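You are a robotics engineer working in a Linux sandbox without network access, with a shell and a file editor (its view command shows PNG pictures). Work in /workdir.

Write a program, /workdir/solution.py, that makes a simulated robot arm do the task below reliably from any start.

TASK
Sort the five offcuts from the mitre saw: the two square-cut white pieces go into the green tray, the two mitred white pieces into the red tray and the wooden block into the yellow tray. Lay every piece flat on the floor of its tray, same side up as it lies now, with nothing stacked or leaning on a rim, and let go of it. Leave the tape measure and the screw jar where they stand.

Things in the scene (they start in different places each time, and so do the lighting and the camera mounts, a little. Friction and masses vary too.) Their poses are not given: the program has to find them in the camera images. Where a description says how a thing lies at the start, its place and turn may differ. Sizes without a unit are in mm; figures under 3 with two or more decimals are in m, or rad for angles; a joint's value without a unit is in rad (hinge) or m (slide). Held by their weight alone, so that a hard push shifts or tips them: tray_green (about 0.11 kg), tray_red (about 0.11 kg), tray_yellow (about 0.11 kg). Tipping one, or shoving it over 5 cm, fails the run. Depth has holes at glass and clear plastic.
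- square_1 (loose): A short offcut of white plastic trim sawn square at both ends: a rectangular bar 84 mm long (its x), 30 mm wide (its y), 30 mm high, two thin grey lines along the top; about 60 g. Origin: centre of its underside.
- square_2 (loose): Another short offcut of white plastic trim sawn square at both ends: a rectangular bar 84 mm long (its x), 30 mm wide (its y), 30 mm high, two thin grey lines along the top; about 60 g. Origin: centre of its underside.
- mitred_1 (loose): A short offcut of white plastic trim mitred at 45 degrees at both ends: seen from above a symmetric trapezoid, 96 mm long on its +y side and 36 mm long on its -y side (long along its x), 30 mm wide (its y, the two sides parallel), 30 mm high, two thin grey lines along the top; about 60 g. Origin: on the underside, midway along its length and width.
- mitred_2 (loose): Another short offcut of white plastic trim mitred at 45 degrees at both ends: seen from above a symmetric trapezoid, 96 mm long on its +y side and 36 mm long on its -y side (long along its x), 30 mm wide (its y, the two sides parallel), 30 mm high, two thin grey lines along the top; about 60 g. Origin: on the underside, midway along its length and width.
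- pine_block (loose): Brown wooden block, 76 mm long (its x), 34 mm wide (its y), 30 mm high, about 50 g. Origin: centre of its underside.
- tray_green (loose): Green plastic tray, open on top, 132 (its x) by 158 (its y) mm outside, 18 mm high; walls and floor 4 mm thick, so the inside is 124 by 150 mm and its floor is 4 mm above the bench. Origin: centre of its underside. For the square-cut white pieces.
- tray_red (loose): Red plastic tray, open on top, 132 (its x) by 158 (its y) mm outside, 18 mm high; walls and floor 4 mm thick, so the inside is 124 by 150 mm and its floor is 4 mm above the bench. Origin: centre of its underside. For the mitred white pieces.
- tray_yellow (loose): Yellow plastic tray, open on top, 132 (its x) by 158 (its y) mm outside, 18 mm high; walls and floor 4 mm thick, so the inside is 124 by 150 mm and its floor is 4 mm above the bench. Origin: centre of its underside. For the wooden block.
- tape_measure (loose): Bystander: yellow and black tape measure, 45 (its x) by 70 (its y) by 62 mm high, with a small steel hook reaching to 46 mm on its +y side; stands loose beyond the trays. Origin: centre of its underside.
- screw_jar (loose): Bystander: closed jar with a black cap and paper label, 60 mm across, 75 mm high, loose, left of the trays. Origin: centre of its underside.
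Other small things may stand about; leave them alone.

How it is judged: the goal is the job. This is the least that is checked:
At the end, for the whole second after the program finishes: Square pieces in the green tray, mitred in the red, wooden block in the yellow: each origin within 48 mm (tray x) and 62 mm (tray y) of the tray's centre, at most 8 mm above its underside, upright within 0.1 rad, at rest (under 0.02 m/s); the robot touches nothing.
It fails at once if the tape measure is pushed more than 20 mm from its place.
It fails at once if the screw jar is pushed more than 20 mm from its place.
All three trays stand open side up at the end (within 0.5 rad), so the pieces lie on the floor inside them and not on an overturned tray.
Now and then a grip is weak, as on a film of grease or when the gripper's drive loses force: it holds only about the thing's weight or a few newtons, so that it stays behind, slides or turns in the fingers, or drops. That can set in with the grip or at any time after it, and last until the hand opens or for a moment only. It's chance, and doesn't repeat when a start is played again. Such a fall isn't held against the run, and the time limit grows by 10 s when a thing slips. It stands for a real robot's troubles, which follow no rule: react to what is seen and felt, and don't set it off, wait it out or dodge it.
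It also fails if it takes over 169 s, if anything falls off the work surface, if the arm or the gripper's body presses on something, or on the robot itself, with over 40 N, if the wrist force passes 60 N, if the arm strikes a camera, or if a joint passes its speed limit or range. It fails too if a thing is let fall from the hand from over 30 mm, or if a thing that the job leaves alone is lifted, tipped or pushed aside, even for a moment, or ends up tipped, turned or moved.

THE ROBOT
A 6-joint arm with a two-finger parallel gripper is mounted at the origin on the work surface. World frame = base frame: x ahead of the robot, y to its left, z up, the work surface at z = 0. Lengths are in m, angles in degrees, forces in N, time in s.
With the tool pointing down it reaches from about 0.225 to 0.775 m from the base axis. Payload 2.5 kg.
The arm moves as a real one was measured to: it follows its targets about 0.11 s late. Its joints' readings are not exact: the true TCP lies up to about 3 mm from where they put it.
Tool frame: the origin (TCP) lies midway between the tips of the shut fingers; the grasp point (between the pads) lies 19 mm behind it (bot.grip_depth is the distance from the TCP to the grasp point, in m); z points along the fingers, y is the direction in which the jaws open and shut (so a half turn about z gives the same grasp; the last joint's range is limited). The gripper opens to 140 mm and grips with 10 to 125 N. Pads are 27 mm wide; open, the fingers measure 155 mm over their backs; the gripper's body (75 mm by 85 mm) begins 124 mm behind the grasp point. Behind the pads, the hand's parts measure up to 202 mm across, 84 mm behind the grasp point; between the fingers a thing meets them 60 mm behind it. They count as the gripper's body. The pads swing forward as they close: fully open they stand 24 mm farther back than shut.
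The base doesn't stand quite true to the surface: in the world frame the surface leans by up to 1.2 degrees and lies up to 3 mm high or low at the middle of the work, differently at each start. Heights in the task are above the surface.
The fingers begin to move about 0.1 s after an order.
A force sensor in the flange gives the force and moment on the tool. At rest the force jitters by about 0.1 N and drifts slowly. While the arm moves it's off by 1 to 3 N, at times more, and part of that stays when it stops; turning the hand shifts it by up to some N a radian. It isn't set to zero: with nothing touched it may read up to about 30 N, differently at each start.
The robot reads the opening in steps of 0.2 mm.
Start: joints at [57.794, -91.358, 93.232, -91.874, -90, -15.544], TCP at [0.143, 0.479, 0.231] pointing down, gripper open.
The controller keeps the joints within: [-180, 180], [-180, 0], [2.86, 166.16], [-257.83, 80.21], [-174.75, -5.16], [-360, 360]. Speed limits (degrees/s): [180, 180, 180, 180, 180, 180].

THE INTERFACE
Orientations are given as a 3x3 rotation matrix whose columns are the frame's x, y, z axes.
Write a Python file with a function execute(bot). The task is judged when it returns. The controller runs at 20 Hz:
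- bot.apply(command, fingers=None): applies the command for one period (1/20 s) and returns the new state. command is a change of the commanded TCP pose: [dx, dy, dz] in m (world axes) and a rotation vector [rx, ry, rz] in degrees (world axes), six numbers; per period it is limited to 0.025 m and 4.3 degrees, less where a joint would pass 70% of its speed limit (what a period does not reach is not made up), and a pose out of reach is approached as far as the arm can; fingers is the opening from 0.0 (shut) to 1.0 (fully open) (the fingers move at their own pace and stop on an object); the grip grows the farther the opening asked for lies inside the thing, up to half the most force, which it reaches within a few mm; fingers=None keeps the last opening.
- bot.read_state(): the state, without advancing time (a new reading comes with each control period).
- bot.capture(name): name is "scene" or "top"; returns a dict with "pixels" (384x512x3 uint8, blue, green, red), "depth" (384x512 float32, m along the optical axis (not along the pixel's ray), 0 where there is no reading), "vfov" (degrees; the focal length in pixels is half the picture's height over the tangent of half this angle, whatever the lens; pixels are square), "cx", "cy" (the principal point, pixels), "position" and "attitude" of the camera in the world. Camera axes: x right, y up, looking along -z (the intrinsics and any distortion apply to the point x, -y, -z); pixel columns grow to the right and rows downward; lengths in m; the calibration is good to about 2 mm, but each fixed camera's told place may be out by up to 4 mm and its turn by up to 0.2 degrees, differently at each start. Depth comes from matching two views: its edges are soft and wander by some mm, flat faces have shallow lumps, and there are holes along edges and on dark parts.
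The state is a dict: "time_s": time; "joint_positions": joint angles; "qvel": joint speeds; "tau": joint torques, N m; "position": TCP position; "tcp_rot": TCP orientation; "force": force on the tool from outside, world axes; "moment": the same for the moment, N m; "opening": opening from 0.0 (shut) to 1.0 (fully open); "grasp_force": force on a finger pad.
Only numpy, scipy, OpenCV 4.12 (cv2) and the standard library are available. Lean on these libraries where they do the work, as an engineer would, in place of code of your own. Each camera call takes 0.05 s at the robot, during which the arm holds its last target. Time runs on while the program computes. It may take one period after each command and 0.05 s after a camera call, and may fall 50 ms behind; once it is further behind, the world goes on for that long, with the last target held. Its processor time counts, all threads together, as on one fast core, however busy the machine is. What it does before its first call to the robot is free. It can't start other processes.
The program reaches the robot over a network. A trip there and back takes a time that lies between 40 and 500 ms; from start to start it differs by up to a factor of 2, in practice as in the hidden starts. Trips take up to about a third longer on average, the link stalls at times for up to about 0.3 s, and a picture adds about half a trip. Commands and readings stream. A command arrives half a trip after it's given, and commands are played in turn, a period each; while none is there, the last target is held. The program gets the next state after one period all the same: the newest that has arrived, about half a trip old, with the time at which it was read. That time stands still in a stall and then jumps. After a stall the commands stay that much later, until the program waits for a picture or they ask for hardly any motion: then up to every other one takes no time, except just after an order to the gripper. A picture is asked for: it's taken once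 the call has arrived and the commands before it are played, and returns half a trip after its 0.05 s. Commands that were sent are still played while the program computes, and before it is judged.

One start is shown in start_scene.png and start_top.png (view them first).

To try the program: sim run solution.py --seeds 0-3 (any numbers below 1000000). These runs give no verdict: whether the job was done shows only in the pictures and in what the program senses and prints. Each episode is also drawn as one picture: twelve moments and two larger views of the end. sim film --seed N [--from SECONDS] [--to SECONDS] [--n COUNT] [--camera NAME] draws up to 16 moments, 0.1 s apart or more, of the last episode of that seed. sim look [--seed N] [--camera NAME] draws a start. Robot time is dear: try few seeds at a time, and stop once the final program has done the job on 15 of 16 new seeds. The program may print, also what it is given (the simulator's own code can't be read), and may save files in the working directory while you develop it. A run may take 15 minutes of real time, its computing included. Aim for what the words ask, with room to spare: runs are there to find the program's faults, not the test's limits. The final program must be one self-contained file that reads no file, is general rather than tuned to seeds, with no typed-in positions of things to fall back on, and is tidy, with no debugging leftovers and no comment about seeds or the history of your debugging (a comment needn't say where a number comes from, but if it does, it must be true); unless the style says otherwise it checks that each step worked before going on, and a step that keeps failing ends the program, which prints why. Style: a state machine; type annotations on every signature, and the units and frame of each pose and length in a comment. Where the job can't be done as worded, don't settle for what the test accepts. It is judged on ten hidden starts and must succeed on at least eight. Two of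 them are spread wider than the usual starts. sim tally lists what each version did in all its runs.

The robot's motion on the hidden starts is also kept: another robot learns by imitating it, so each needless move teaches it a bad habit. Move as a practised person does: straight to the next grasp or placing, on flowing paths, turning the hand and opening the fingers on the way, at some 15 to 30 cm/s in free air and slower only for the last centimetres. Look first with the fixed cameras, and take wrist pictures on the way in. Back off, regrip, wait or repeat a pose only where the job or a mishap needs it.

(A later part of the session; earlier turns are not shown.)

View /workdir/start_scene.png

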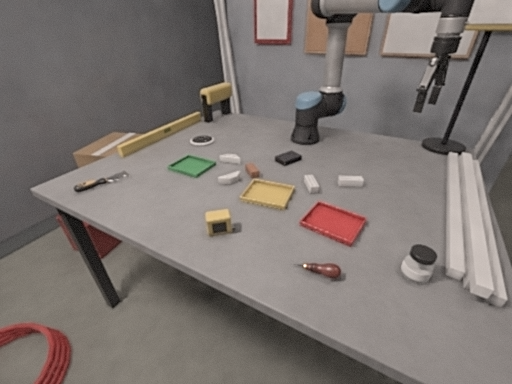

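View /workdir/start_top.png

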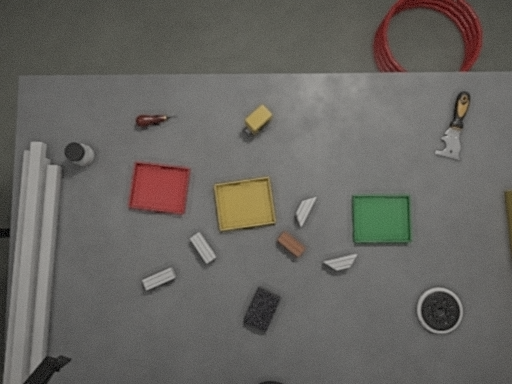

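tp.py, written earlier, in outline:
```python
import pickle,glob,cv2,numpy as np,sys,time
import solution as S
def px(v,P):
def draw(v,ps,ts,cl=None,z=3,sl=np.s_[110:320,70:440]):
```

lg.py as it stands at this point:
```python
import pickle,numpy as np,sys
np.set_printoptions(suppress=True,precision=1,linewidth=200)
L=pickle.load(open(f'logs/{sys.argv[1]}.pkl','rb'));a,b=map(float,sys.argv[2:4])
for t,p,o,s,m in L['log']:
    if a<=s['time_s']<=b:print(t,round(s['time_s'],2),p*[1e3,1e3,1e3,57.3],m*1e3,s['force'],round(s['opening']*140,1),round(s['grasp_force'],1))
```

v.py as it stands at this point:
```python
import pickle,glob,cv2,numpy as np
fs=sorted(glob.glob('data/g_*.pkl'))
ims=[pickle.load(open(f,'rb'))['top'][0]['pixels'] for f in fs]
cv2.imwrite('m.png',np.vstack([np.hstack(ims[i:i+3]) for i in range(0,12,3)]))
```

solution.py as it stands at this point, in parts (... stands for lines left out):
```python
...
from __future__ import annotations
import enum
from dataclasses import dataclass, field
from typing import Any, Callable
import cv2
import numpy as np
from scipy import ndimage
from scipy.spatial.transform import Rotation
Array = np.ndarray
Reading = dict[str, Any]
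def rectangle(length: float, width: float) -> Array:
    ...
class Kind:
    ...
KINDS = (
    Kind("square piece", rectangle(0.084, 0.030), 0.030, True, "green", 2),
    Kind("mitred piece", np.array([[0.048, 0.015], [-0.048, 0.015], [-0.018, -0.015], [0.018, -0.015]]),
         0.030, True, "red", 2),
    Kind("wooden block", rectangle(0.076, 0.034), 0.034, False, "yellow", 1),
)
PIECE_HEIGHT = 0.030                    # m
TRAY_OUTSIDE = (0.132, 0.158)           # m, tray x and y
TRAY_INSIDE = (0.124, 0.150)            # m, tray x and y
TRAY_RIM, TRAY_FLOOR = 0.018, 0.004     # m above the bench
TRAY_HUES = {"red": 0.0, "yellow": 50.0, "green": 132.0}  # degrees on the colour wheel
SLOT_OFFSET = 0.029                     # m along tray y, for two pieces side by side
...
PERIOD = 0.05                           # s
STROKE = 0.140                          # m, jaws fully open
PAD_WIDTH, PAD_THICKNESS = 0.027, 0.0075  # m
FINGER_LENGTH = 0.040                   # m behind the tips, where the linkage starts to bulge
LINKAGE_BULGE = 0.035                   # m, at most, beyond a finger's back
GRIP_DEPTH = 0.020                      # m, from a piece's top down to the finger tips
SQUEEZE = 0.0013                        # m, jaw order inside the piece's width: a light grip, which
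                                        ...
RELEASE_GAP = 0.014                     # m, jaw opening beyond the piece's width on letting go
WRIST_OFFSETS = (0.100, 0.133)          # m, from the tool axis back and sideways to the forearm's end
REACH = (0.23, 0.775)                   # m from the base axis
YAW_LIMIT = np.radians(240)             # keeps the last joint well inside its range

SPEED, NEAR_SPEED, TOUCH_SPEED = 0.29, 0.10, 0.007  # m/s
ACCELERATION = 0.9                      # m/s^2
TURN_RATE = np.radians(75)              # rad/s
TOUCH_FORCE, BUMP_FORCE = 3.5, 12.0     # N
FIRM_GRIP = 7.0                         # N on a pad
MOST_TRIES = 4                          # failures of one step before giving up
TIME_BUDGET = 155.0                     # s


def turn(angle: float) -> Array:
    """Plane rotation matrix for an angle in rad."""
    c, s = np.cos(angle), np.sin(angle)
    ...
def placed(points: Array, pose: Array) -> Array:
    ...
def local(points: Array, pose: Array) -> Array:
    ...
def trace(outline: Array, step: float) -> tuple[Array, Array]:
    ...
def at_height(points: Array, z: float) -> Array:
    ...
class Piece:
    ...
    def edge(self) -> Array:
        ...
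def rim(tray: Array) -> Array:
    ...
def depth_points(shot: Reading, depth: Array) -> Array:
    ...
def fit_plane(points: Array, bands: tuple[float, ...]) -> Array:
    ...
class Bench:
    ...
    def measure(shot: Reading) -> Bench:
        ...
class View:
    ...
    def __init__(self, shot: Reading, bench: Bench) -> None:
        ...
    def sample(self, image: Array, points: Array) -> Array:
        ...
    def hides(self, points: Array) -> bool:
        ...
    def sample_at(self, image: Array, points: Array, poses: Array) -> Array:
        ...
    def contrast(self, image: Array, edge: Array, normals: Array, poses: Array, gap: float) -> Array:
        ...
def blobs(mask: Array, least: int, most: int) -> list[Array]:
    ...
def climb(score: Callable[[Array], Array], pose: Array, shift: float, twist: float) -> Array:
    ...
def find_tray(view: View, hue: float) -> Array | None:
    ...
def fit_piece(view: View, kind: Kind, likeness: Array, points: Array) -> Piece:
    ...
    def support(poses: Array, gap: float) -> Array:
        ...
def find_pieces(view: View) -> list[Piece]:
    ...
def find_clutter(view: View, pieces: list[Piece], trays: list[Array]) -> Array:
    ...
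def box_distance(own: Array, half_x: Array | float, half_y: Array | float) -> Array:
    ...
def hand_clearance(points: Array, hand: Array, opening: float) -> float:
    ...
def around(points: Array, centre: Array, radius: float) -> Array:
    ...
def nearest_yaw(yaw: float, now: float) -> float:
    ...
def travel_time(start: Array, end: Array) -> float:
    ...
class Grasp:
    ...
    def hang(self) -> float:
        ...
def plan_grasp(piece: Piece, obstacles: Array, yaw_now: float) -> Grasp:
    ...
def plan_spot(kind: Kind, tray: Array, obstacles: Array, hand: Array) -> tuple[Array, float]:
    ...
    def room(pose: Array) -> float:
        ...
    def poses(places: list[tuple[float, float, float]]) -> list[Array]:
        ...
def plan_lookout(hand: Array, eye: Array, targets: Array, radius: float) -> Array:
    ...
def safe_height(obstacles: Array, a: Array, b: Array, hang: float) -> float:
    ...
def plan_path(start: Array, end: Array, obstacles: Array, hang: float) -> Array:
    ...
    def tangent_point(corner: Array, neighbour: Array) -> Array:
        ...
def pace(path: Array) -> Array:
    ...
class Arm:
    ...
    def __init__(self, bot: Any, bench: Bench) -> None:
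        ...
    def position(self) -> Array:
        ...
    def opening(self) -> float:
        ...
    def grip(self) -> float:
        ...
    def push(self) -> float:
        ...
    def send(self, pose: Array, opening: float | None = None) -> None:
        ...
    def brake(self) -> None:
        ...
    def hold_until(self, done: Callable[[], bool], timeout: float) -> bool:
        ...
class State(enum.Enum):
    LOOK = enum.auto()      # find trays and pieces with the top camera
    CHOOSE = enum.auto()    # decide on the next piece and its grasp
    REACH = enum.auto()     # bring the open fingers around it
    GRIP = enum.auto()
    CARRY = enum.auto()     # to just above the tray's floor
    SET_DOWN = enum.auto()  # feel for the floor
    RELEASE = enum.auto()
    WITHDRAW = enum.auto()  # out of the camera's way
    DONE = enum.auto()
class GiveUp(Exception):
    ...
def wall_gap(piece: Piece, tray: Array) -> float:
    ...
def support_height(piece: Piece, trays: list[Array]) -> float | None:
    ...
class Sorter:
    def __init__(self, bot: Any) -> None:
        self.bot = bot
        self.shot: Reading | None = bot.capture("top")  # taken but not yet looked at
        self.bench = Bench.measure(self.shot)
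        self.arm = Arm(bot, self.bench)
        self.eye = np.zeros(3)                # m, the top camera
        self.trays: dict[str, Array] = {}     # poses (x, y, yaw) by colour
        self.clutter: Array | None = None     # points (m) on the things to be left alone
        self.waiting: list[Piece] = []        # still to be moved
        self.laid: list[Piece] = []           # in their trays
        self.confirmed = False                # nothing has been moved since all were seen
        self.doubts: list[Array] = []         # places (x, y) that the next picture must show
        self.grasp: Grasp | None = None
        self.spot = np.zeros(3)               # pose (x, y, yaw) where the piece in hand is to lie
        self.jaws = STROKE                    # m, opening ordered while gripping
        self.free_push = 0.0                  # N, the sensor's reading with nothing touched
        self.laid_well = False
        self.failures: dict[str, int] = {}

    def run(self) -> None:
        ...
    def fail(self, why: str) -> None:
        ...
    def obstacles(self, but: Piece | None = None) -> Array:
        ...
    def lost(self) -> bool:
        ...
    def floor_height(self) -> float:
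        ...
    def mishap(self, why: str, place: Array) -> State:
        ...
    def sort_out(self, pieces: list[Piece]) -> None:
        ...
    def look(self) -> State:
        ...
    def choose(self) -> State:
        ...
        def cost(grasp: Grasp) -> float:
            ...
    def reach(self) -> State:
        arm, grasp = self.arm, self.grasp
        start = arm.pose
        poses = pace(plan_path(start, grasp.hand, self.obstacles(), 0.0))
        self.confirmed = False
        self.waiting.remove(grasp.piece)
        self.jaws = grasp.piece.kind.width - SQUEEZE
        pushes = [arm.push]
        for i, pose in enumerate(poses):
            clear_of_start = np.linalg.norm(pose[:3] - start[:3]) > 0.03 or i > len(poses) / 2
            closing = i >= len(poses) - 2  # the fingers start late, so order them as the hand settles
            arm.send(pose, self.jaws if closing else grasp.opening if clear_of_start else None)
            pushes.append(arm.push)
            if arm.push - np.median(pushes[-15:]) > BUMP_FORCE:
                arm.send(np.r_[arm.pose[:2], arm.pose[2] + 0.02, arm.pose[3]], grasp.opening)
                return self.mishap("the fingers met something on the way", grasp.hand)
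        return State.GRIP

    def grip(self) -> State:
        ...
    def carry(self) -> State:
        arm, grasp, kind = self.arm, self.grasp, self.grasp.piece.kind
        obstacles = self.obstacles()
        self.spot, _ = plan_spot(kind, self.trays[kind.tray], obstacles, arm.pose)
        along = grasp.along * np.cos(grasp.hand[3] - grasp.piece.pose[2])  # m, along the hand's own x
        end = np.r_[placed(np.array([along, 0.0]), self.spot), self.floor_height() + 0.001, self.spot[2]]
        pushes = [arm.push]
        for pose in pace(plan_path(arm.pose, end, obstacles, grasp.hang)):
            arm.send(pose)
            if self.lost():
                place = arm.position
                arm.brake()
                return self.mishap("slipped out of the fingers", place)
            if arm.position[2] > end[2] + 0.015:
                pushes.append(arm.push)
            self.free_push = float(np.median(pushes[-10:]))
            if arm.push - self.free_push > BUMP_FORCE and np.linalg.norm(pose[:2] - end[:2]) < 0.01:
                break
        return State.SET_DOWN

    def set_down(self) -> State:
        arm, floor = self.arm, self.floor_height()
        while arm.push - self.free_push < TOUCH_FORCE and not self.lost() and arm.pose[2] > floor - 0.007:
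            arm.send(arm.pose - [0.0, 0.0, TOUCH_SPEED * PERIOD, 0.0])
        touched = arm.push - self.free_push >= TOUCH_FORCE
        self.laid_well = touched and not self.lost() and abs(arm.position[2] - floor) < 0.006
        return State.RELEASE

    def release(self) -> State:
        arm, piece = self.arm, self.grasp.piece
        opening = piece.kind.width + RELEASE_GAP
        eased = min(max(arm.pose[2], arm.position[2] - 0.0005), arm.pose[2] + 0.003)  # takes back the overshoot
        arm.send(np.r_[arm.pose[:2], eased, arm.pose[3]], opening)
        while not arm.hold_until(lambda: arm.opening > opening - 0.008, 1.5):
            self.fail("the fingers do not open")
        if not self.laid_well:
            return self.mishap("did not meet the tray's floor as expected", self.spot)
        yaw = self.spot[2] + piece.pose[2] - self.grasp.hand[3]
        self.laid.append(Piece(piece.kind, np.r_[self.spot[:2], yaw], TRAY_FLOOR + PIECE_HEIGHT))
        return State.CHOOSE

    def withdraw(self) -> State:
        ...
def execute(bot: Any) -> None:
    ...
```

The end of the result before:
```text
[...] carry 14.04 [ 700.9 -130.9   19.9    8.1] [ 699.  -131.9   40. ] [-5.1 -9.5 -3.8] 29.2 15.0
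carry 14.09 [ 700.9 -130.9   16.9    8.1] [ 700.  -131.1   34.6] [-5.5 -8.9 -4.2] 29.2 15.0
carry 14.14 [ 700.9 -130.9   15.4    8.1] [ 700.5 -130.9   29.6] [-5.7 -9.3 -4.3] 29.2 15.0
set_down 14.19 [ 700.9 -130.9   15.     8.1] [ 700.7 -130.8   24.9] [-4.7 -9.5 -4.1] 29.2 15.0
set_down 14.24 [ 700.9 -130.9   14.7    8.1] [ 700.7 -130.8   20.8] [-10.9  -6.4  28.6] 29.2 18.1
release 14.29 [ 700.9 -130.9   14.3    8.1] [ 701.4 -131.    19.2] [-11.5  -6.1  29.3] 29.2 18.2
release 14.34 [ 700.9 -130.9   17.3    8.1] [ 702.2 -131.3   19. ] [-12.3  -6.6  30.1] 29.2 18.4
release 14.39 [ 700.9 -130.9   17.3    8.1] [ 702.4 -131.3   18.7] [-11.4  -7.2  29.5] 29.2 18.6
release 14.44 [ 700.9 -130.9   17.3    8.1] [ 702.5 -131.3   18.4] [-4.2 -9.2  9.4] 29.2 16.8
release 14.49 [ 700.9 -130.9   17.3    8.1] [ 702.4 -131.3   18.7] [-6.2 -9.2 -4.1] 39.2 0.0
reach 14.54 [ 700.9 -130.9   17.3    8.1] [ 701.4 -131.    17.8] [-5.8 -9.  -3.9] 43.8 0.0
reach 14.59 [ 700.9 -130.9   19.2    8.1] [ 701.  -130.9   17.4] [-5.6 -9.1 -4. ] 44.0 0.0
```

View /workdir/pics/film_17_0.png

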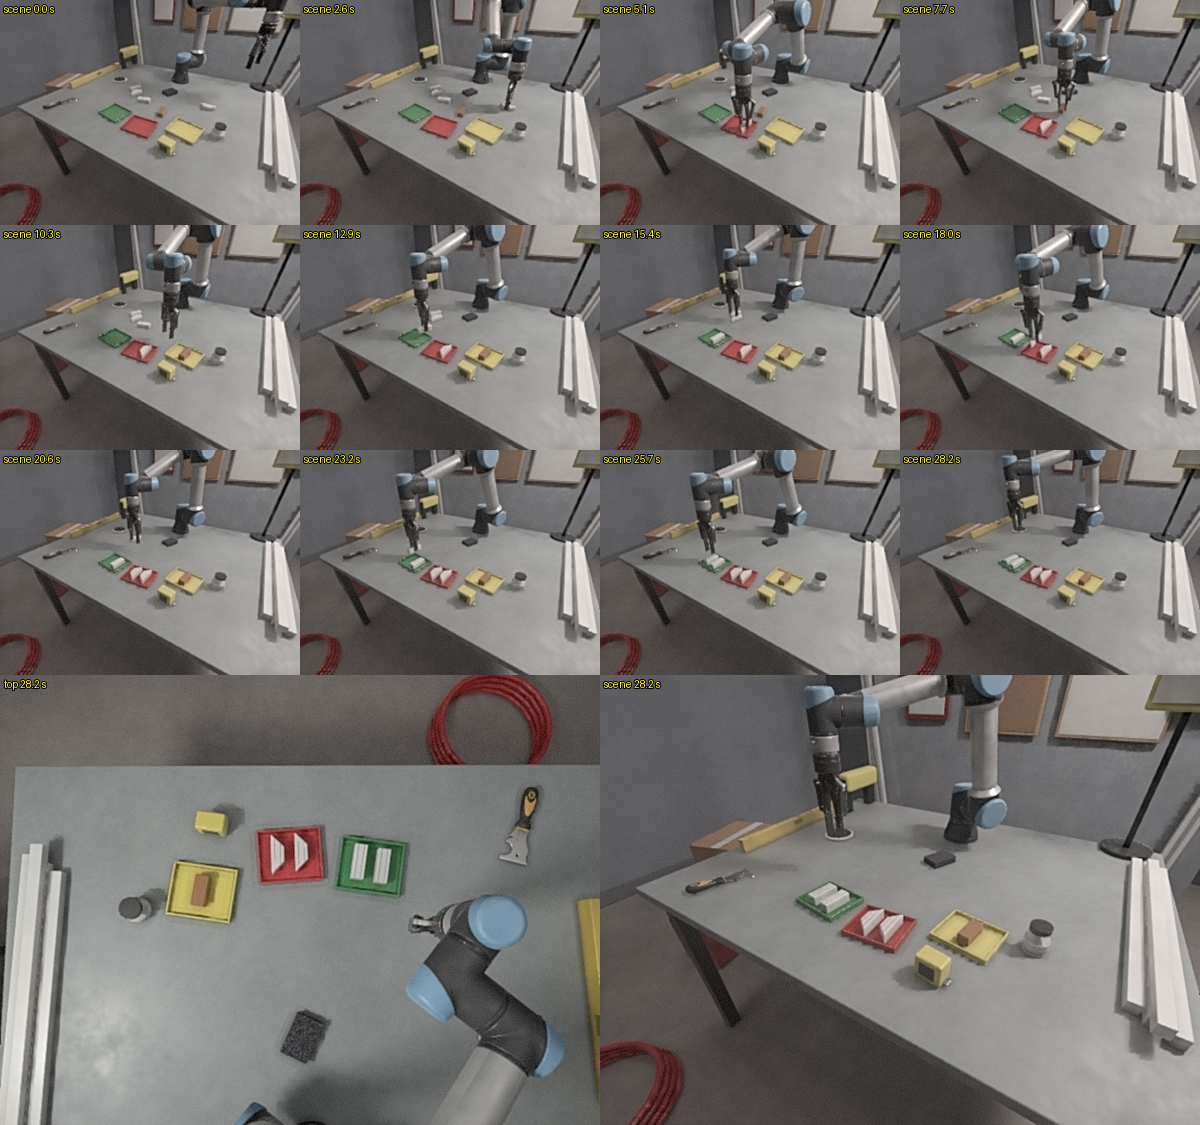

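```bash
cd /workdir; python3 - <<'E'
s=open('solution.py').read()
def rep(a,b):
    global s
    assert s.count(a)==1,a
    s=s.replace(a,b)
a=s.index("        pushes = [arm.push]\n        for pose in pace(plan_path(arm.pose, end, obstacles, grasp.hang))");b=s.index("    def release(")
s=s[:a]+'''        pushes, firmest = [arm.push], max(arm.grip, FIRM_GRIP)
        self.slid = False
        for pose in pace(plan_path(arm.pose, end, obstacles, grasp.hang)):
            over_spot = np.linalg.norm(pose[:2] - end[:2]) < 0.002
            if self.slid:  # the piece may hang lower now, so start feeling for the floor earlier
                pose[2] = max(pose[2], min(arm.pose[2], end[2] + GRIP_DEPTH))
            arm.send(pose)
            if self.lost():
                place = arm.position
                arm.brake()
                return self.mishap("slipped out of the fingers", place)
            self.slid |= arm.grip < 0.75 * firmest
            if arm.position[2] > end[2] + 0.025:
                pushes.append(arm.push)
            self.free_push = float(np.median(pushes[-8:]))
            if over_spot and (arm.push - self.free_push > BUMP_FORCE or (self.slid and pose[2] <= end[2] + GRIP_DEPTH)):
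                break
        return State.SET_DOWN

    def set_down(self) -> State:
        arm, floor = self.arm, self.floor_height()
        # In a weak grip the piece gives way before the floor can be felt.
        lowest = floor - (0.003 if self.slid else 0.006)
        while arm.push - self.free_push < TOUCH_FORCE and not self.lost() and arm.pose[2] > lowest:
            speed = 2 * TOUCH_SPEED if self.slid else TOUCH_SPEED
            arm.send(arm.pose - [0.0, 0.0, speed * PERIOD, 0.0])
        self.laid_well = not self.lost() and arm.position[2] < floor + 0.009
        return State.RELEASE

'''+s[b:]
rep("        self.laid_well = False\n","        self.slid = False                     # the grip has faltered during this carry\n        self.laid_well = False                # the piece was still in hand at the floor's height\n")
open('solution.py','w').write(s)
E
cat > drop.txt <<'E'
def HOOK(s,L,f,st={'n':0,'k':0,'at':None,'ev':-1,'rng':np.random.default_rng()}):
    if L['ev'][-1][0]!='carry':return f
    if st['ev']!=len(L['ev']):
        st['ev']=len(L['ev']);st['k']=0;st['n']+=1
        t=s.trays[s.grasp.piece.kind.tray];d=np.linalg.norm(t[:2]-s.grasp.hand[:2])
        st['at']=st['rng'].uniform(0.03,min(d,.16)) if st['n'] in(1,3,5,7) else None
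    if st['at'] is None:return f
    if st['k']==0 and np.linalg.norm(s.arm.pose[:2]-s.spot[:2])>st['at']:return f
    st['k']+=1
    if st['k']==1:print('FORCED DROP',round(st['at'],3))
    return s.jaws+.003 if st['k']<5 else s.jaws
E
cat solution.py wrap.txt drop.txt > devdrop.py; sim run devdrop.py --seeds 4-7 | cut -c1-330
cat > st.py <<'E'
import pickle,glob,numpy as np,solution as S
np.set_printoptions(precision=2,suppress=True,linewidth=200)
R=[]
for f in sorted(glob.glob('data/g_*.pkl')):
  for c in pickle.load(open(f,'rb'))['top'][:2]:
    v=S.View(c,S.Bench.measure(c));g=np.log(v.colour.mean(2))
    for p in S.find_pieces(v):
        if p.kind.white:
            ys=np.arange(-12,13)*1e-3;X,Y=np.meshgrid(np.linspace(-.02,.02,15),ys)
            r=v.sample_at(g,np.c_[X.ravel(),Y.ravel(),np.full(X.size,.03)],p.pose[None]).reshape(X.shape).mean(1);R.append(r-r.mean())
R=np.array(R);print(R.mean(0))
c=(R[:,[2,12,12,22]].mean(1)-R[:,[7,17]].mean(1));print(np.sort(c))
E
python3 st.py
```

```text
seed 4: ran (32.46 s, 0.44 s of it while the program computed)
  peaks (forces smoothed over 0.04 s; joint_speed as a share of its limit): {'wrist_N': 39.0, 'joint_speed': 0.46}
  printed:
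      0.2 pick wooden block [0.483 0.294 0.01  0.489] open 0.070 margin 0.018 along 0.000 | grip 16.2N 33.4 | FORCED DROP 0.094
    touch 1.1mm 9.3N grip 65.0
      6.4 pick square piece [ 0.469 -0.309  0.01  -0.316] open 0.066 margin 0.018 along 0.000 | grip 17.7N 29.4 | touch -0.9mm 6.2N grip 18.3
     12.8 pick mitred piece [ 0.457  0.155  0.01  -0.184] open 0.052 margin 0.011 along 0.000 | grip 16.2N 29.4 | FORCED DROP 0.057
    touch 0.9mm 3.9N grip 64.7
     17.4 pick square piece [0.418 0.074 0.01  0.943] open 0.066 margin 0.018 along 0.000 | grip 17.6N 29.4 | touch -0.1mm 5.7N grip 18.5
     22.9 pick mitred piece [ 0.419 -0.11   0.01  -0.947] open 0.066 margin 0.018 along 0.000 | grip 16.2N 29.4 | FORCED DROP 0.127
    touch 0.1mm 5.8N grip 64.7
     30.4 look CHOOSE [('green', 16, 0.99), ('green', 17, 0.98), ('red', 13, 1.0), ('red', 11, 1.0), ('yellow', 18, 0.8)] waiting []
    All five pieces lie in their trays.
    log 220676103
seed 5: ran (29.27 s, 0.42 s of it while the program computed)
  peaks (forces smoothed over 0.04 s; joint_speed as a share of its limit): {'wrist_N': 19.2, 'joint_speed': 0.47}
  printed:
      0.1 pick square piece [0.358 0.312 0.01  1.162] open 0.066 margin 0.018 along 0.000 | grip 15.2N 29.4 | FORCED DROP 0.145
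    touch 1.0mm 4.9N grip 64.3
      6.1 pick mitred piece [ 0.499 -0.202  0.01   1.402] open 0.066 margin 0.018 along 0.000 | grip 15.2N 29.4 | touch 0.1mm 5.3N grip 15.9
     11.5 pick square piece [0.518 0.111 0.01  0.302] open 0.066 margin 0.018 along 0.000 | grip 15.3N 29.4 | FORCED DROP 0.054
    touch 1.0mm 5.0N grip 64.3
     16.5 pick wooden block [ 0.31  -0.279  0.01  -1.46 ] open 0.070 margin 0.018 along 0.000 | grip 15.2N 33.4 | touch 0.2mm 7.7N grip 16.2
     21.7 pick mitred piece [ 0.507  0.002  0.01  -1.391] open 0.066 margin 0.018 along 0.000 | grip 15.2N 29.4 | FORCED DROP 0.085
    touch 0.6mm 6.1N grip 64.5
     27.5 look CHOOSE [('green', 17, 0.97), ('green', 17, 0.92), ('red', 14, 1.0), ('red', 11, 0.99), ('yellow', 30, 0.67)] waiting []
    All five pieces lie in their trays.
    log 220028827
seed 6: ran (30.06 s, 0.43 s of it while the program computed)
  peaks (forces smoothed over 0.04 s; joint_speed as a share of its limit): {'wrist_N': 22.31, 'joint_speed': 0.44}
  printed:
      0.2 pick square piece [0.407 0.139 0.01  1.306] open 0.066 margin 0.018 along 0.000 | grip 13.6N 29.5 | FORCED DROP 0.034
    touch -0.0mm 4.5N grip 64.7
      6.5 pick wooden block [ 0.502 -0.228  0.01  -0.679] open 0.070 margin 0.018 along 0.000 | grip 12.6N 33.4 | touch 0.3mm 5.5N grip 16.6
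     10.7 pick mitred piece [ 0.501  0.113  0.01  -0.993] open 0.066 margin 0.018 along 0.000 | grip 12.6N 29.4 | FORCED DROP 0.131
    touch -4.2mm 2.7N grip 16.5
     15.6 pick mitred piece [0.442 0.263 0.01  0.443] open 0.066 margin 0.018 along 0.000 | grip 16.0N 29.4 | touch 0.1mm 4.0N grip 16.5
     20.4 pick square piece [ 0.416 -0.327  0.01   0.16 ] open 0.066 margin 0.018 along 0.000 | grip 15.9N 29.4 | FORCED DROP 0.132
    touch 0.5mm 5.0N grip 64.8
     28.1 look CHOOSE [('green', 19, 1.0), ('green', 20, 0.99), ('red', 10, 1.0), ('red', 13, 1.0), ('yellow', 32, 0.7)] waiting []
    All five pieces lie in their trays.
    log 221063827
seed 7: ran (32.71 s, 0.46 s of it while the program computed)
  peaks (forces smoothed over 0.04 s; joint_speed as a share of its limit): {'wrist_N': 32.04, 'joint_speed': 0.52}
  printed:
      0.2 pick square piece [0.379 0.374 0.01  1.275] open 0.066 margin 0.018 along 0.000 | grip 16.1N 29.4 | FORCED DROP 0.04
    touch -0.7mm 5.2N grip 64.9
      6.5 pick wooden block [ 0.497 -0.223  0.01   0.497] open 0.070 margin 0.018 along 0.000 | grip 16.3N 33.4 | touch 0.2mm 4.6N grip 16.7
     11.9 pick square piece [0.42  0.111 0.01  1.195] open 0.066 margin 0.018 along 0.000 | grip 16.0N 29.4 | FORCED DROP 0.142
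    touch -0.2mm 4.7N grip 64.8
     18.1 pick mitred piece [ 0.4   -0.225  0.01  -0.887] open 0.066 margin 0.018 along 0.000 | grip 16.0N 29.4 | touch -0.6mm 5.2N grip 16.7
     23.7 pick mitred piece [ 0.457 -0.044  0.01   1.62 ] open 0.066 margin 0.018 along 0.000 | grip 15.0N 29.4 | FORCED DROP 0.127
    touch -0.0mm 5.8N grip 64.9
     30.6 look CHOOSE [('green', 17, 0.99), ('green', 18, 0.98), ('red', 12, 1.0), ('red', 14, 1.0), ('yellow', 23, 0.94)] waiting []
    All five pieces lie in their trays.
    log 220308724
seed 4 drawn, picture: /workdir/pics/film_21_4.png
seed 5 drawn, picture: /workdir/pics/film_21_5.png
seed 6 drawn, picture: /workdir/pics/film_21_6.png
seed 7 drawn, picture: /workdir/pics/film_21_7.png
4 run
[ 0.02  0.03  0.01 -0.01 -0.03 -0.04 -0.04 -0.03 -0.01  0.01  0.02  0.03  0.03  0.03  0.02  0.01 -0.01 -0.03 -0.04 -0.05 -0.03 -0.01  0.02  0.03  0.03]
[0.03 0.03 0.04 0.04 0.04 0.04 0.05 0.05 0.05 0.05 0.05 0.05 0.05 0.05 0.05 0.05 0.05 0.05 0.05 0.05 0.05 0.05 0.05 0.05 0.05 0.05 0.05 0.05 0.05 0.05 0.05 0.05 0.05 0.05 0.05 0.05 0.05 0.05 0.05
 0.05 0.05 0.05 0.05 0.05 0.05 0.05 0.05 0.05 0.05 0.05 0.05 0.05 0.05 0.05 0.05 0.05 0.05 0.05 0.05 0.05 0.05 0.05 0.05 0.05 0.05 0.05 0.06 0.06 0.06 0.06 0.06 0.06 0.06 0.06 0.06 0.06 0.06 0.06
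 0.06 0.06 0.06 0.06 0.06 0.06 0.06 0.06 0.06 0.06 0.06 0.06 0.06 0.06 0.06 0.06 0.06 0.07]
/workdir/st.py:6: RuntimeWarning: divide by zero encountered in log
  v=S.View(c,S.Bench.measure(c));g=np.log(v.colour.mean(2))
```

```bash
cd /workdir; sed -i 's|return s.jaws+.003 if st\[.k.\]<5 else s.jaws|return (s.jaws+.003 if st["k"]<5 else s.jaws)/STROKE|' drop.txt; tail -1 drop.txt; sed -i 's/MOST_TRIES = 4 /MOST_TRIES = 5 /' solution.py; cat solution.py wrap.txt drop.txt > devdrop.py; sim run devdrop.py --seeds 8-10 | cut -c1-380
```

```text
    return (s.jaws+.003 if st["k"]<5 else s.jaws)/STROKE
seed 8: ran (11.36 s, 1.25 s of it while the program computed)
  peaks (forces smoothed over 0.04 s; joint_speed as a share of its limit): {'wrist_N': 7.86, 'joint_speed': 0.24}
  printed:
      0.2 pick mitred piece [0.367 0.251 0.01  0.58 ] open 0.066 margin 0.018 along 0.000 | grip 15.8N 29.4 | FORCED DROP 0.073
    touch 29.8mm -0.2N grip 0.0
    5.6 s: mitred piece: did not meet the tray's floor as expected
    6.9 s: cannot make out: mitred piece
      6.9 look WITHDRAW [] waiting [('green', [0.418, 0.04, 2.349], 0.03, 0.98), ('green', [0.428, -0.271, 0.613], 0.03, 0.96), ('red', [0.513, -0.209, 5.358], 0.03, 0.93), ('yellow', [0.533, 0.153, 0.603], 0.03, 0.81)]
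    8.1 s: cannot make out: mitred piece
      8.1 look WITHDRAW [] waiting [('green', [0.418, 0.04, 2.349], 0.03, 0.98), ('green', [0.428, -0.271, 0.613], 0.03, 0.96), ('red', [0.513, -0.209, 5.358], 0.03, 0.93), ('yellow', [0.533, 0.153, 0.603], 0.03, 0.81)]
    8.1 s: cannot make out: mitred piece
      8.1 look WITHDRAW [] waiting [('green', [0.418, 0.04, 2.349], 0.03, 0.98), ('green', [0.428, -0.271, 0.613], 0.03, 0.96), ('red', [0.513, -0.209, 5.358], 0.03, 0.93), ('yellow', [0.533, 0.153, 0.603], 0.03, 0.81)]
    8.1 s: cannot make out: mitred piece
      8.1 look WITHDRAW [] waiting [('green', [0.418, 0.04, 2.349], 0.03, 0.98), ('green', [0.428, -0.271, 0.613], 0.03, 0.96), ('red', [0.513, -0.209, 5.358], 0.03, 0.93), ('yellow', [0.533, 0.153, 0.603], 0.03, 0.81)]
    8.1 s: cannot make out: mitred piece
    Stopped: cannot make out: mitred piece, 5 times.
    log 225017336
seed 9: ran (40.04 s, 1.92 s of it while the program computed)
  peaks (forces smoothed over 0.04 s; joint_speed as a share of its limit): {'wrist_N': 38.41, 'joint_speed': 0.46}
  printed:
      0.2 pick square piece [0.502 0.164 0.01  0.751] open 0.066 margin 0.018 along 0.000 | grip 15.4N 29.2 | FORCED DROP 0.069
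    touch 31.1mm 0.9N grip 0.0
    5.8 s: square piece: did not meet the tray's floor as expected
      7.0 look CHOOSE [] waiting [('green', [0.479, 0.037, 0.842], 0.03, 0.96), ('red', [0.5, -0.138, 1.365], 0.03, 0.97), ('red', [0.49, 0.293, 2.766], 0.03, 0.95), ('yellow', [0.437, -0.296, 1.668], 0.03, 0.71), ('green', [0.644, -0.274, 0.046], 0.034, 0.9)]
      7.0 pick square piece [ 0.644 -0.274  0.014  0.046] open 0.066 margin 0.018 along 0.000 | grip 12.3N 29.4 | touch 0.2mm 3.5N grip 16.2
     10.8 pick mitred piece [ 0.5   -0.138  0.01   1.365] open 0.066 margin 0.018 along 0.000 | grip 12.0N 29.4 | FORCED DROP 0.139
    13.9 s: mitred piece: slipped out of the fingers
     15.0 look CHOOSE [('green', 19, 0.87)] waiting [('green', [0.479, 0.038, 0.848], 0.03, 0.94), ('red', [0.49, 0.292, 2.757], 0.03, 0.92), ('red', [0.529, -0.12, 1.141], 0.03, 0.87), ('yellow', [0.437, -0.296, 1.668], 0.03, 0.71)]
     15.0 pick mitred piece [ 0.529 -0.12   0.01   1.141] open 0.052 margin 0.011 along 0.000 | grip 11.6N 29.5 | touch -4.6mm 1.8N grip 17.8
     19.7 pick square piece [0.479 0.038 0.01  0.848] open 0.066 margin 0.018 along 0.000 | grip 12.2N 29.4 | FORCED DROP 0.074
    23.6 s: square piece: slipped out of the fingers
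     24.8 look CHOOSE [('green', 15, 0.96), ('green', 20, 0.91), ('red', 14, 1.0)] waiting [('red', [0.49, 0.293, 2.768], 0.03, 0.89), ('yellow', [0.437, -0.296, 1.668], 0.03, 0.71)]
     24.8 pick wooden block [ 0.437 -0.296  0.01  -1.474] open 0.070 margin 0.018 along 0.000 | grip 12.3N 33.4 | touch 0.1mm 3.8N grip 16.1
     30.5 pick mitred piece [ 0.49   0.293  0.01  -0.374] open 0.066 margin 0.018 along 0.000 | grip 12.1N 29.4 | FORCED DROP 0.146
    34.4 s: mitred piece: slipped out of the fingers
    35.4 s: cannot make out: square piece, mitred piece
     35.4 look WITHDRAW [('green', 15, 0.96), ('green', 20, 0.91), ('red', 14, 1.0), ('yellow', 37, 1.0)] waiting []
    36.5 s: cannot make out: mitred piece
     36.5 look WITHDRAW [('green', 15, 0.96), ('green', 20, 0.91), ('red', 13, 1.0), ('yellow', 37, 1.0)] waiting []
    36.5 s: cannot make out: mitred piece
     36.5 look WITHDRAW [('green', 15, 0.96), ('green', 20, 0.91), ('red', 14, 1.0), ('yellow', 37, 1.0)] waiting []
    36.5 s: cannot make out: mitred piece
     36.5 look WITHDRAW [('green', 15, 0.96), ('green', 20, 0.91), ('red', 14, 1.0), ('yellow', 36, 1.0)] waiting []
    36.5 s: cannot make out: mitred piece
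     36.5 look WITHDRAW [('green', 15, 0.96), ('green', 20, 0.91), ('red', 14, 1.0), ('yellow', 36, 1.0)] waiting []
    36.5 s: cannot make out: mitred piece
    Stopped: cannot make out: mitred piece, 5 times.
    log 230583564
seed 10: ran (46.96 s, 1.45 s of it while the program computed)
  peaks (forces smoothed over 0.04 s; joint_speed as a share of its limit): {'wrist_N': 34.91, 'joint_speed': 0.48}
  printed:
      0.2 pick wooden block [0.391 0.21  0.01  1.04 ] open 0.070 margin 0.018 along 0.000 | grip 12.7N 33.4 | FORCED DROP 0.112
    4.4 s: wooden block: slipped out of the fingers
      5.8 look CHOOSE [] waiting [('green', [0.538, 0.081, 2.639], 0.03, 0.93), ('red', [0.452, -0.174, 0.845], 0.03, 0.97), ('red', [0.41, -0.302, 3.71], 0.03, 0.95), ('yellow', [0.587, 0.212, 1.266], 0.03, 0.62), ('green', [0.449, 0.327, 0.063], 0.03, 0.95)]
      5.8 pick wooden block [0.587 0.212 0.022 1.266] open 0.070 margin 0.018 along 0.000 | 8.2 s: wooden block: not gripped
    grip 0.0N 69.6 |   9.4 look CHOOSE [] waiting [('green', [0.538, 0.081, 2.637], 0.03, 0.98), ('red', [0.451, -0.174, 0.841], 0.03, 0.96), ('red', [0.411, -0.301, 3.702], 0.03, 0.91), ('yellow', [0.585, 0.214, 1.255], 0.03, 0.61), ('green', [0.449, 0.327, 0.063], 0.03, 0.95)]
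      9.4 pick square piece [0.449 0.327 0.01  0.063] open 0.066 margin 0.018 along 0.000 | grip 12.6N 29.4 | touch 1.4mm 11.4N grip 17.3
     14.9 pick mitred piece [ 0.451 -0.174  0.01   0.841] open 0.066 margin 0.018 along 0.000 | grip 13.0N 29.4 | FORCED DROP 0.06
    touch 27.5mm 21.9N grip 8.0
    18.7 s: mitred piece: did not meet the tray's floor as expected
     20.0 look CHOOSE [('red', 3, 1.0), ('green', 20, 1.0)] waiting [('green', [0.538, 0.081, 2.64], 0.03, 0.97), ('yellow', [0.585, 0.214, 1.26], 0.03, 0.59), ('red', [0.411, -0.301, 3.702], 0.03, 0.91)]
     20.0 pick mitred piece [ 0.411 -0.301  0.01   0.561] open 0.066 margin 0.018 along 0.000 | grip 8.7N 29.7 | touch -0.4mm 4.4N grip 16.8
     25.3 pick square piece [ 0.538  0.081  0.01  -0.501] open 0.066 margin 0.018 along 0.000 | grip 12.9N 29.4 | FORCED DROP 0.062
    touch 39.6mm -0.1N grip 0.0
    29.4 s: square piece: did not meet the tray's floor as expected
     30.6 look CHOOSE [('green', 18, 0.99), ('green', 3, 0.99), ('red', 3, 1.0), ('red', 11, 0.88)] waiting [('yellow', [0.586, 0.213, 1.263], 0.03, 0.53)]
     30.6 pick wooden block [0.583 0.204 0.01  1.263] open 0.050 margin 0.008 along -0.009 | 34.4 s: wooden block: not gripped
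    grip 0.0N 50.0 |  35.7 look CHOOSE [('green', 18, 1.0), ('green', 4, 0.96), ('red', 3, 1.0), ('red', 14, 0.91)] waiting [('yellow', [0.584, 0.215, 1.212], 0.03, 0.7)]
     35.7 pick wooden block [0.581 0.206 0.01  1.212] open 0.050 margin 0.008 along -0.009 | 38.2 s: wooden block: not gripped
    grip 0.0N 48.1 |  39.5 look CHOOSE [('green', 18, 1.0), ('green', 3, 1.0), ('red', 4, 1.0), ('red', 11, 0.99)] waiting [('yellow', [0.582, 0.216, 1.166], 0.03, 0.63)]
     39.5 pick wooden block [0.582 0.216 0.01  1.166] open 0.050 margin 0.008 along 0.000 | 41.9 s: wooden block: not gripped
    grip 0.0N 48.1 |  43.2 look CHOOSE [('green', 19, 1.0), ('green', 5, 0.96), ('red', 4, 1.0), ('red', 11, 0.99)] waiting [('yellow', [0.581, 0.216, 1.11], 0.03, 0.69)]
     43.2 pick wooden block [0.581 0.216 0.01  1.11 ] open 0.050 margin 0.008 along 0.000 | 45.5 s: wooden block: not gripped
    Stopped: wooden block: not gripped, 5 times.
    log 230658550
seed 8 drawn, picture: /workdir/pics/film_24_8.png
seed 9 drawn, picture: /workdir/pics/film_24_9.png
seed 10 drawn, picture: /workdir/pics/film_24_10.png
3 run
```

```bash
cd /workdir; cat > lp.py <<'E'
import pickle,sys,numpy as np,cv2,solution as S
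ims=[]
for a in sys.argv[1:]:
    k,i,x,y=a.split(':');L=pickle.load(open(f'logs/{k}.pkl','rb'));b=S.Bench.measure(L['pics'][0][2]);v=S.View([p for p in L['pics'] if p[1]=='top'][int(i)][2],b)
    from tp import px
    c=tuple(map(float,px(v,np.array([float(x),float(y),.02]))))
    cr=lambda im:cv2.resize(cv2.getRectSubPix(im,(100,100),c),None,fx=5,fy=5,interpolation=cv2.INTER_CUBIC)
    h=cv2.applyColorMap(np.clip((v.height+.01)/.07*255,0,255).astype('u1'),cv2.COLORMAP_TURBO)
    ims.append(np.vstack([cr(v.colour.astype('u1')),cr(h)]))
    print(a,[(p.kind.tray,p.pose.round(3).tolist(),round(p.top,4),round(p.slope[0],2),round(p.match,2)) for p in S.find_pieces(v) if np.hypot(p.pose[0]-float(x),p.pose[1]-float(y))<.12])
cv2.imwrite('m.png',np.hstack(ims))
E
python3 lp.py 225017336:-1:0.65:-0.22 230583564:-1:0.6:-0.03 230658550:1:0.6:0.21 230658550:-1:0.6:0.21; python3 lg.py 230583564 17.5 19.7 | awk 'NR%3==0'
```

View /workdir/m.png

```text
225017336:-1:0.65:-0.22 []
230583564:-1:0.6:-0.03 [('red', [0.643, -0.103, 0.126], 0.0304, np.float64(-0.07), 1.0)]
230658550:1:0.6:0.21 [('yellow', [0.587, 0.212, 1.266], 0.033, np.float64(-0.03), 0.62)]
230658550:-1:0.6:0.21 [('yellow', [0.581, 0.216, 1.11], 0.0328, np.float64(-0.09), 0.69)]
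carry 17.63 [ 576.2 -114.4   53.8   40.9] [ 541.1 -119.1   46.6] [-5.9 -5.1 -7.2] 29.2 15.5
carry 17.78 [ 600.7 -111.2   53.6   29.7] [ 563.4 -116.2   52.7] [-6.5 -6.2 -6.9] 29.2 15.5
carry 17.93 [ 625.  -108.1   50.4   18.6] [ 587.7 -113.    53.9] [-6.8 -5.8 -6.7] 29.2 15.5
carry 18.08 [ 642.1 -105.9   39.1    8.9] [ 612.1 -109.9   52.4] [-8.5 -7.  -7. ] 29.2 15.5
carry 18.23 [ 643.3 -105.7   24.3    7.1] [ 634.3 -107.    45.7] [-7.9 -6.  -7.1] 29.2 15.5
carry 18.38 [ 643.3 -105.7   15.4    7.1] [ 642.5 -105.8   32. ] [-8.4 -6.6 -6.9] 29.2 15.5
set_down 18.52 [ 643.3 -105.7   14.3    7.1] [ 643.  -105.7   19.2] [-8.3 -6.7 -8.1] 29.2 15.5
set_down 18.68 [ 643.3 -105.7   13.3    7.1] [ 643.1 -105.7   14.9] [-8.7 -6.4 -6.7] 29.2 15.7
set_down 18.83 [ 643.3 -105.7   12.2    7.1] [ 643.3 -105.7   13.9] [-8.5 -5.5 -4.9] 29.2 16.1
set_down 18.98 [ 643.3 -105.7   11.2    7.1] [ 643.4 -105.7   12.9] [-8.3 -5.9 -5. ] 29.2 16.5
set_down 19.13 [ 643.3 -105.7   10.1    7.1] [ 643.4 -105.7   11.9] [-8.4 -6.2 -5. ] 29.2 16.9
set_down 19.28 [ 643.3 -105.7    9.1    7.1] [ 643.4 -105.7   10.8] [-7.8 -6.  -5. ] 29.2 17.3
set_down 19.43 [ 643.3 -105.7    8.     7.1] [ 643.4 -105.7    9.8] [-8.  -6.  -5.3] 29.2 17.8
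release 19.58 [ 643.3 -105.7    8.9    7.1] [ 643.4 -105.7    8.8] [-8.2 -6.5 -5.1] 29.2 18.3
```

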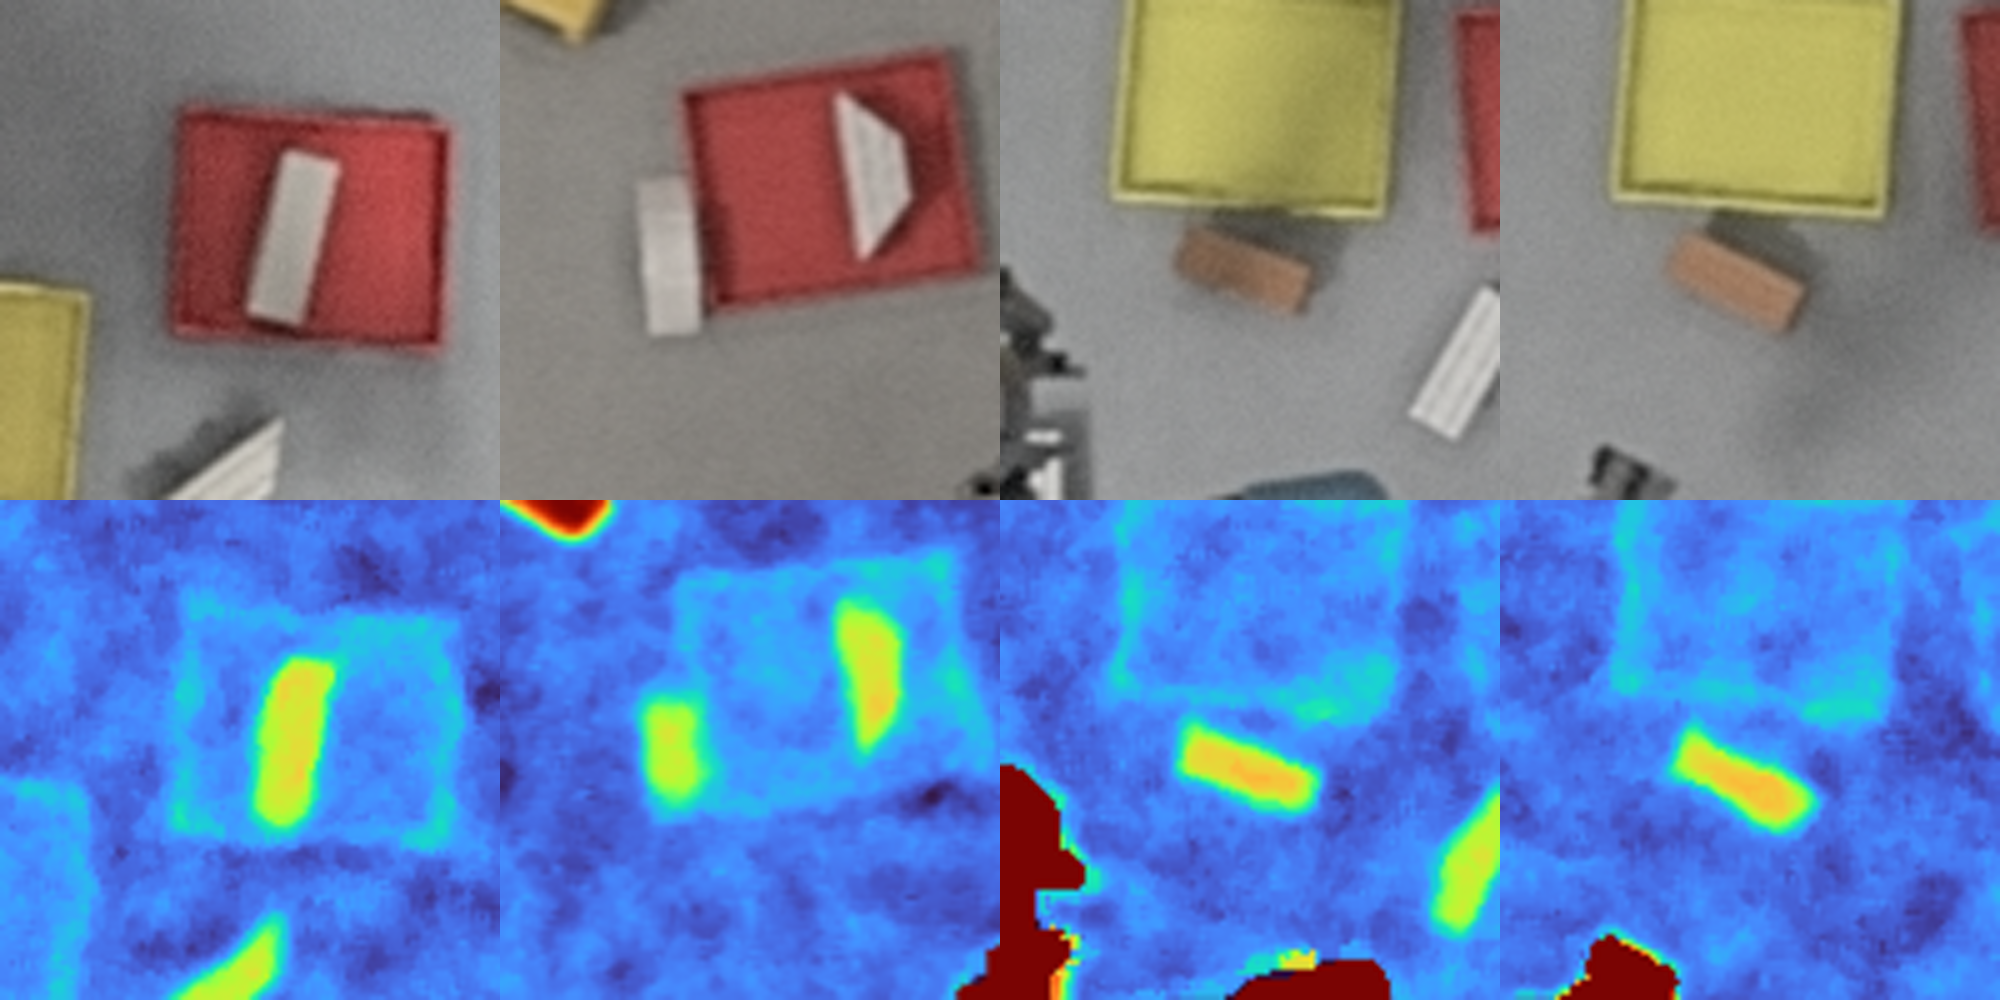

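```bash
cd /workdir; cat > dbg.py <<'E'
import pickle,sys,numpy as np,cv2,solution as S
side=S.Kind('side',S.rectangle(.096,.03),.03,True,'red',2)
for k,i,x,y in(('225017336',-1,.66,-.23),('230583564',-1,.58,.03)):
    L=pickle.load(open(f'logs/{k}.pkl','rb'));b=S.Bench.measure(L['pics'][0][2]);v=S.View(L['pics'][i][2],b)
    h,s,val=cv2.split(v.hsv);near=np.hypot(v.points[...,0]-x,v.points[...,1]-y)<.07
    m=near&(v.height>.019);bv=np.median(val[v.usable&(abs(v.height)<.005)])
    print(m.sum(),np.percentile(s[m],[10,50,90]),np.percentile(val[m],[10,50,90])/bv)
    lk=np.log(v.colour+8).min(2)
    for kind in S.KINDS[:2]+(side,):
        p=S.fit_piece(v,kind,lk,v.points[m&(s<.22)]);print(kind.name,p.pose,p.top,p.match)
    print([ (p.kind.name,p.pose.round(3),round(p.match,2)) for p in S.find_pieces(v)])
E
python3 dbg.py; python3 lg.py 225017336 5.0 5.7;python3 lg.py 230583564 33.9 34.5; python3 lg.py 230658550 3.9 4.5
```

```text
361 [0.08488254 0.11140397 0.24785601] [1.07703712 1.23878223 1.38628288]
square piece [ 0.66304    -0.2437      2.90515314] 0.030804898863880013 0.878983736038208
mitred piece [ 0.65844   -0.24292    6.0512458] 0.030798889957537188 0.6737414598464966
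side [ 0.65736    -0.24228     2.90515314] 0.030650856779019697 0.9994971752166748
[('square piece', array([ 0.427, -0.271,  0.61 ]), 0.96), ('square piece', array([0.418, 0.041, 2.349]), 0.95), ('mitred piece', array([ 0.513, -0.209,  5.36 ]), 0.94), ('wooden block', array([0.532, 0.152, 0.63 ]), 0.71)]
174 [0.06421223 0.06919137 0.10605851] [1.25847504 1.37451032 1.42240081]
square piece [0.5952  0.01684 0.048  ] 0.026523064463110427 0.840661346912384
mitred piece [0.59778    0.01714    3.18659265] 0.02645999190657731 0.6756303310394287
side [0.59964 0.0171  0.048  ] 0.026491873875522317 0.7418618202209473
[('square piece', array([ 0.653, -0.236,  0.244]), 0.96), ('square piece', array([ 0.655, -0.299,  0.05 ]), 0.91), ('mitred piece', array([ 0.643, -0.103,  0.126]), 1.0), ('wooden block', array([0.662, 0.219, 1.409]), 0.74)]
carry 5.03 [ 655.2 -213.3   53.9   -0.7] [ 620.  -155.9   61.9] [-3.6  9.4  8.2] 29.2 15.6
carry 5.08 [ 660.1 -221.1   49.5   -1.3] [ 627.5 -168.1   61.5] [-3.9  9.1  8.1] 30.2 1.0
carry 5.13 [ 663.3 -226.2   44.4   -1.8] [ 635.1 -180.2   60.6] [-3.3  8.8  8.3] 31.7 0.0
carry 5.17 [ 664.8 -228.6   39.1   -2.1] [ 642.4 -192.    59. ] [-3.3  7.9  8.7] 31.7 0.0
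set_down 5.22 [ 665.2 -229.3   35.    -2.3] [ 648.1 -201.3   57. ] [-1.8  8.5  9. ] 31.7 0.0
set_down 5.28 [ 665.2 -229.3   34.3   -2.3] [ 654.1 -211.1   53.7] [-2.5  8.9  7.8] 31.7 0.0
set_down 5.33 [ 665.2 -229.3   33.6   -2.3] [ 658.8 -218.9   49.5] [-3.4  8.3  7.9] 28.7 0.0
release 5.38 [ 665.2 -229.3   32.9   -2.3] [ 662.2 -224.8   43.8] [-3.5  8.4  6.6] 28.7 0.0
release 5.43 [ 665.2 -229.3   35.9   -2.3] [ 663.6 -227.1   39.9] [-3.   9.4  8.4] 28.7 0.0
release 5.48 [ 665.2 -229.3   35.9   -2.3] [ 664.4 -228.5   36.2] [-3.6 10.5 12.9] 28.7 3.2
release 5.53 [ 665.2 -229.3   35.9   -2.3] [ 664.7 -229.    34.5] [-5.3 10.9 15.7] 28.7 3.9
release 5.58 [ 665.2 -229.3   35.9   -2.3] [ 665.2 -229.4   34.4] [-2.8 10.2  7.2] 28.7 0.0
release 5.63 [ 665.2 -229.3   35.9   -2.3] [ 665.1 -229.3   34.7] [-2.9  9.9  8.3] 40.7 0.0
withdraw 5.68 [ 665.2 -229.3   35.9   -2.3] [ 665.1 -229.3   35.3] [-2.7  9.8  8. ] 43.8 0.0
carry 33.93 [597.1  42.3  70.   -0.5] [571.2 103.2  70. ] [-9.3 -7.1 -6.8] 29.2 15.6
carry 33.98 [602.8  29.   69.9   0.5] [576.9  90.   70. ] [-9.4 -5.7 -7.2] 31.2 0.0
carry 34.03 [608.5  15.8  69.7   1.6] [582.6  76.8  70. ] [-9.7 -5.6 -7.3] 31.7 0.0
carry 34.08 [614.1   2.6  69.1   2.6] [588.3  63.6  70. ] [-8.7 -6.1 -6.3] 31.7 0.0
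carry 34.13 [619.7 -10.4  68.    3.7] [594.   50.4  70. ] [-9.2 -7.3 -6.9] 31.7 0.0
carry 34.18 [624.9 -22.5  66.3   4.6] [599.7  37.2  70. ] [-8.8 -6.1 -6.5] 29.4 0.0
carry 34.23 [629.3 -32.8  64.    5.5] [605.3  24.   69.8] [-8.3 -6.7 -6.7] 28.7 0.0
carry 34.28 [632.8 -40.8  60.9   6.1] [611.   10.8  69.3] [-7.8 -7.  -7.2] 28.7 0.0
carry 34.33 [635.1 -46.3  58.7   6.6] [616.6  -2.2  68.5] [-8.1 -7.5 -6.9] 28.7 0.0
carry 34.38 [636.6 -49.7  57.4   6.9] [621.9 -14.6  67.1] [-7.4 -7.2 -5.7] 28.7 0.0
withdraw 34.43 [637.1 -51.   56.9   7. ] [626.6 -25.6  65.1] [-8.6 -7.3 -7.4] 28.7 0.0
withdraw 34.48 [637.1 -51.   58.7   7. ] [630.3 -34.7  62.6] [-8.3 -7.4 -8.6] 28.7 0.0
carry 3.92 [613.1 210.2  53.8  80.2] [547.7 210.1  54.2] [ 2.6 16.1 10.2] 33.2 15.4
carry 3.98 [627.3 210.2  53.4  81.5] [562.  210.1  54.2] [ 3.  16.3  9.2] 33.2 15.4
carry 4.03 [641.5 210.3  52.5  82.7] [576.2 210.2  54.2] [ 2.2 15.8  9. ] 35.2 0.0
carry 4.08 [655.  210.3  51.1  83.9] [590.4 210.2  54.2] [ 2.4 16.6  8.8] 35.7 0.0
carry 4.12 [667.  210.3  49.1  84.9] [604.7 210.2  54.1] [ 3.1 15.4  8.3] 35.7 0.0
carry 4.17 [676.7 210.3  46.4  85.8] [618.9 210.3  53.8] [ 3.3 15.9 10.6] 35.7 0.0
carry 4.22 [683.7 210.4  42.9  86.5] [633.1 210.3  53.1] [ 3.5 16.8 10. ] 33.4 0.0
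carry 4.28 [687.5 210.4  38.6  87. ] [646.7 210.3  52. ] [ 3.8 16.5 10.3] 32.7 0.0
carry 4.33 [688.8 210.4  35.   87.2] [659.2 210.3  50.2] [ 3.5 15.8 10.5] 32.7 0.0
carry 4.38 [689.6 210.4  32.5  87.4] [669.8 210.3  47.8] [ 4.5 15.5  9.6] 32.7 0.0
carry 4.42 [690.2 210.4  30.9  87.5] [678.1 210.3  44.6] [ 3.8 14.8  9.3] 32.7 0.0
withdraw 4.47 [690.4 210.4  30.3  87.6] [683.6 210.2  40.8] [ 3.4 14.9  9.8] 32.7 0.0
```

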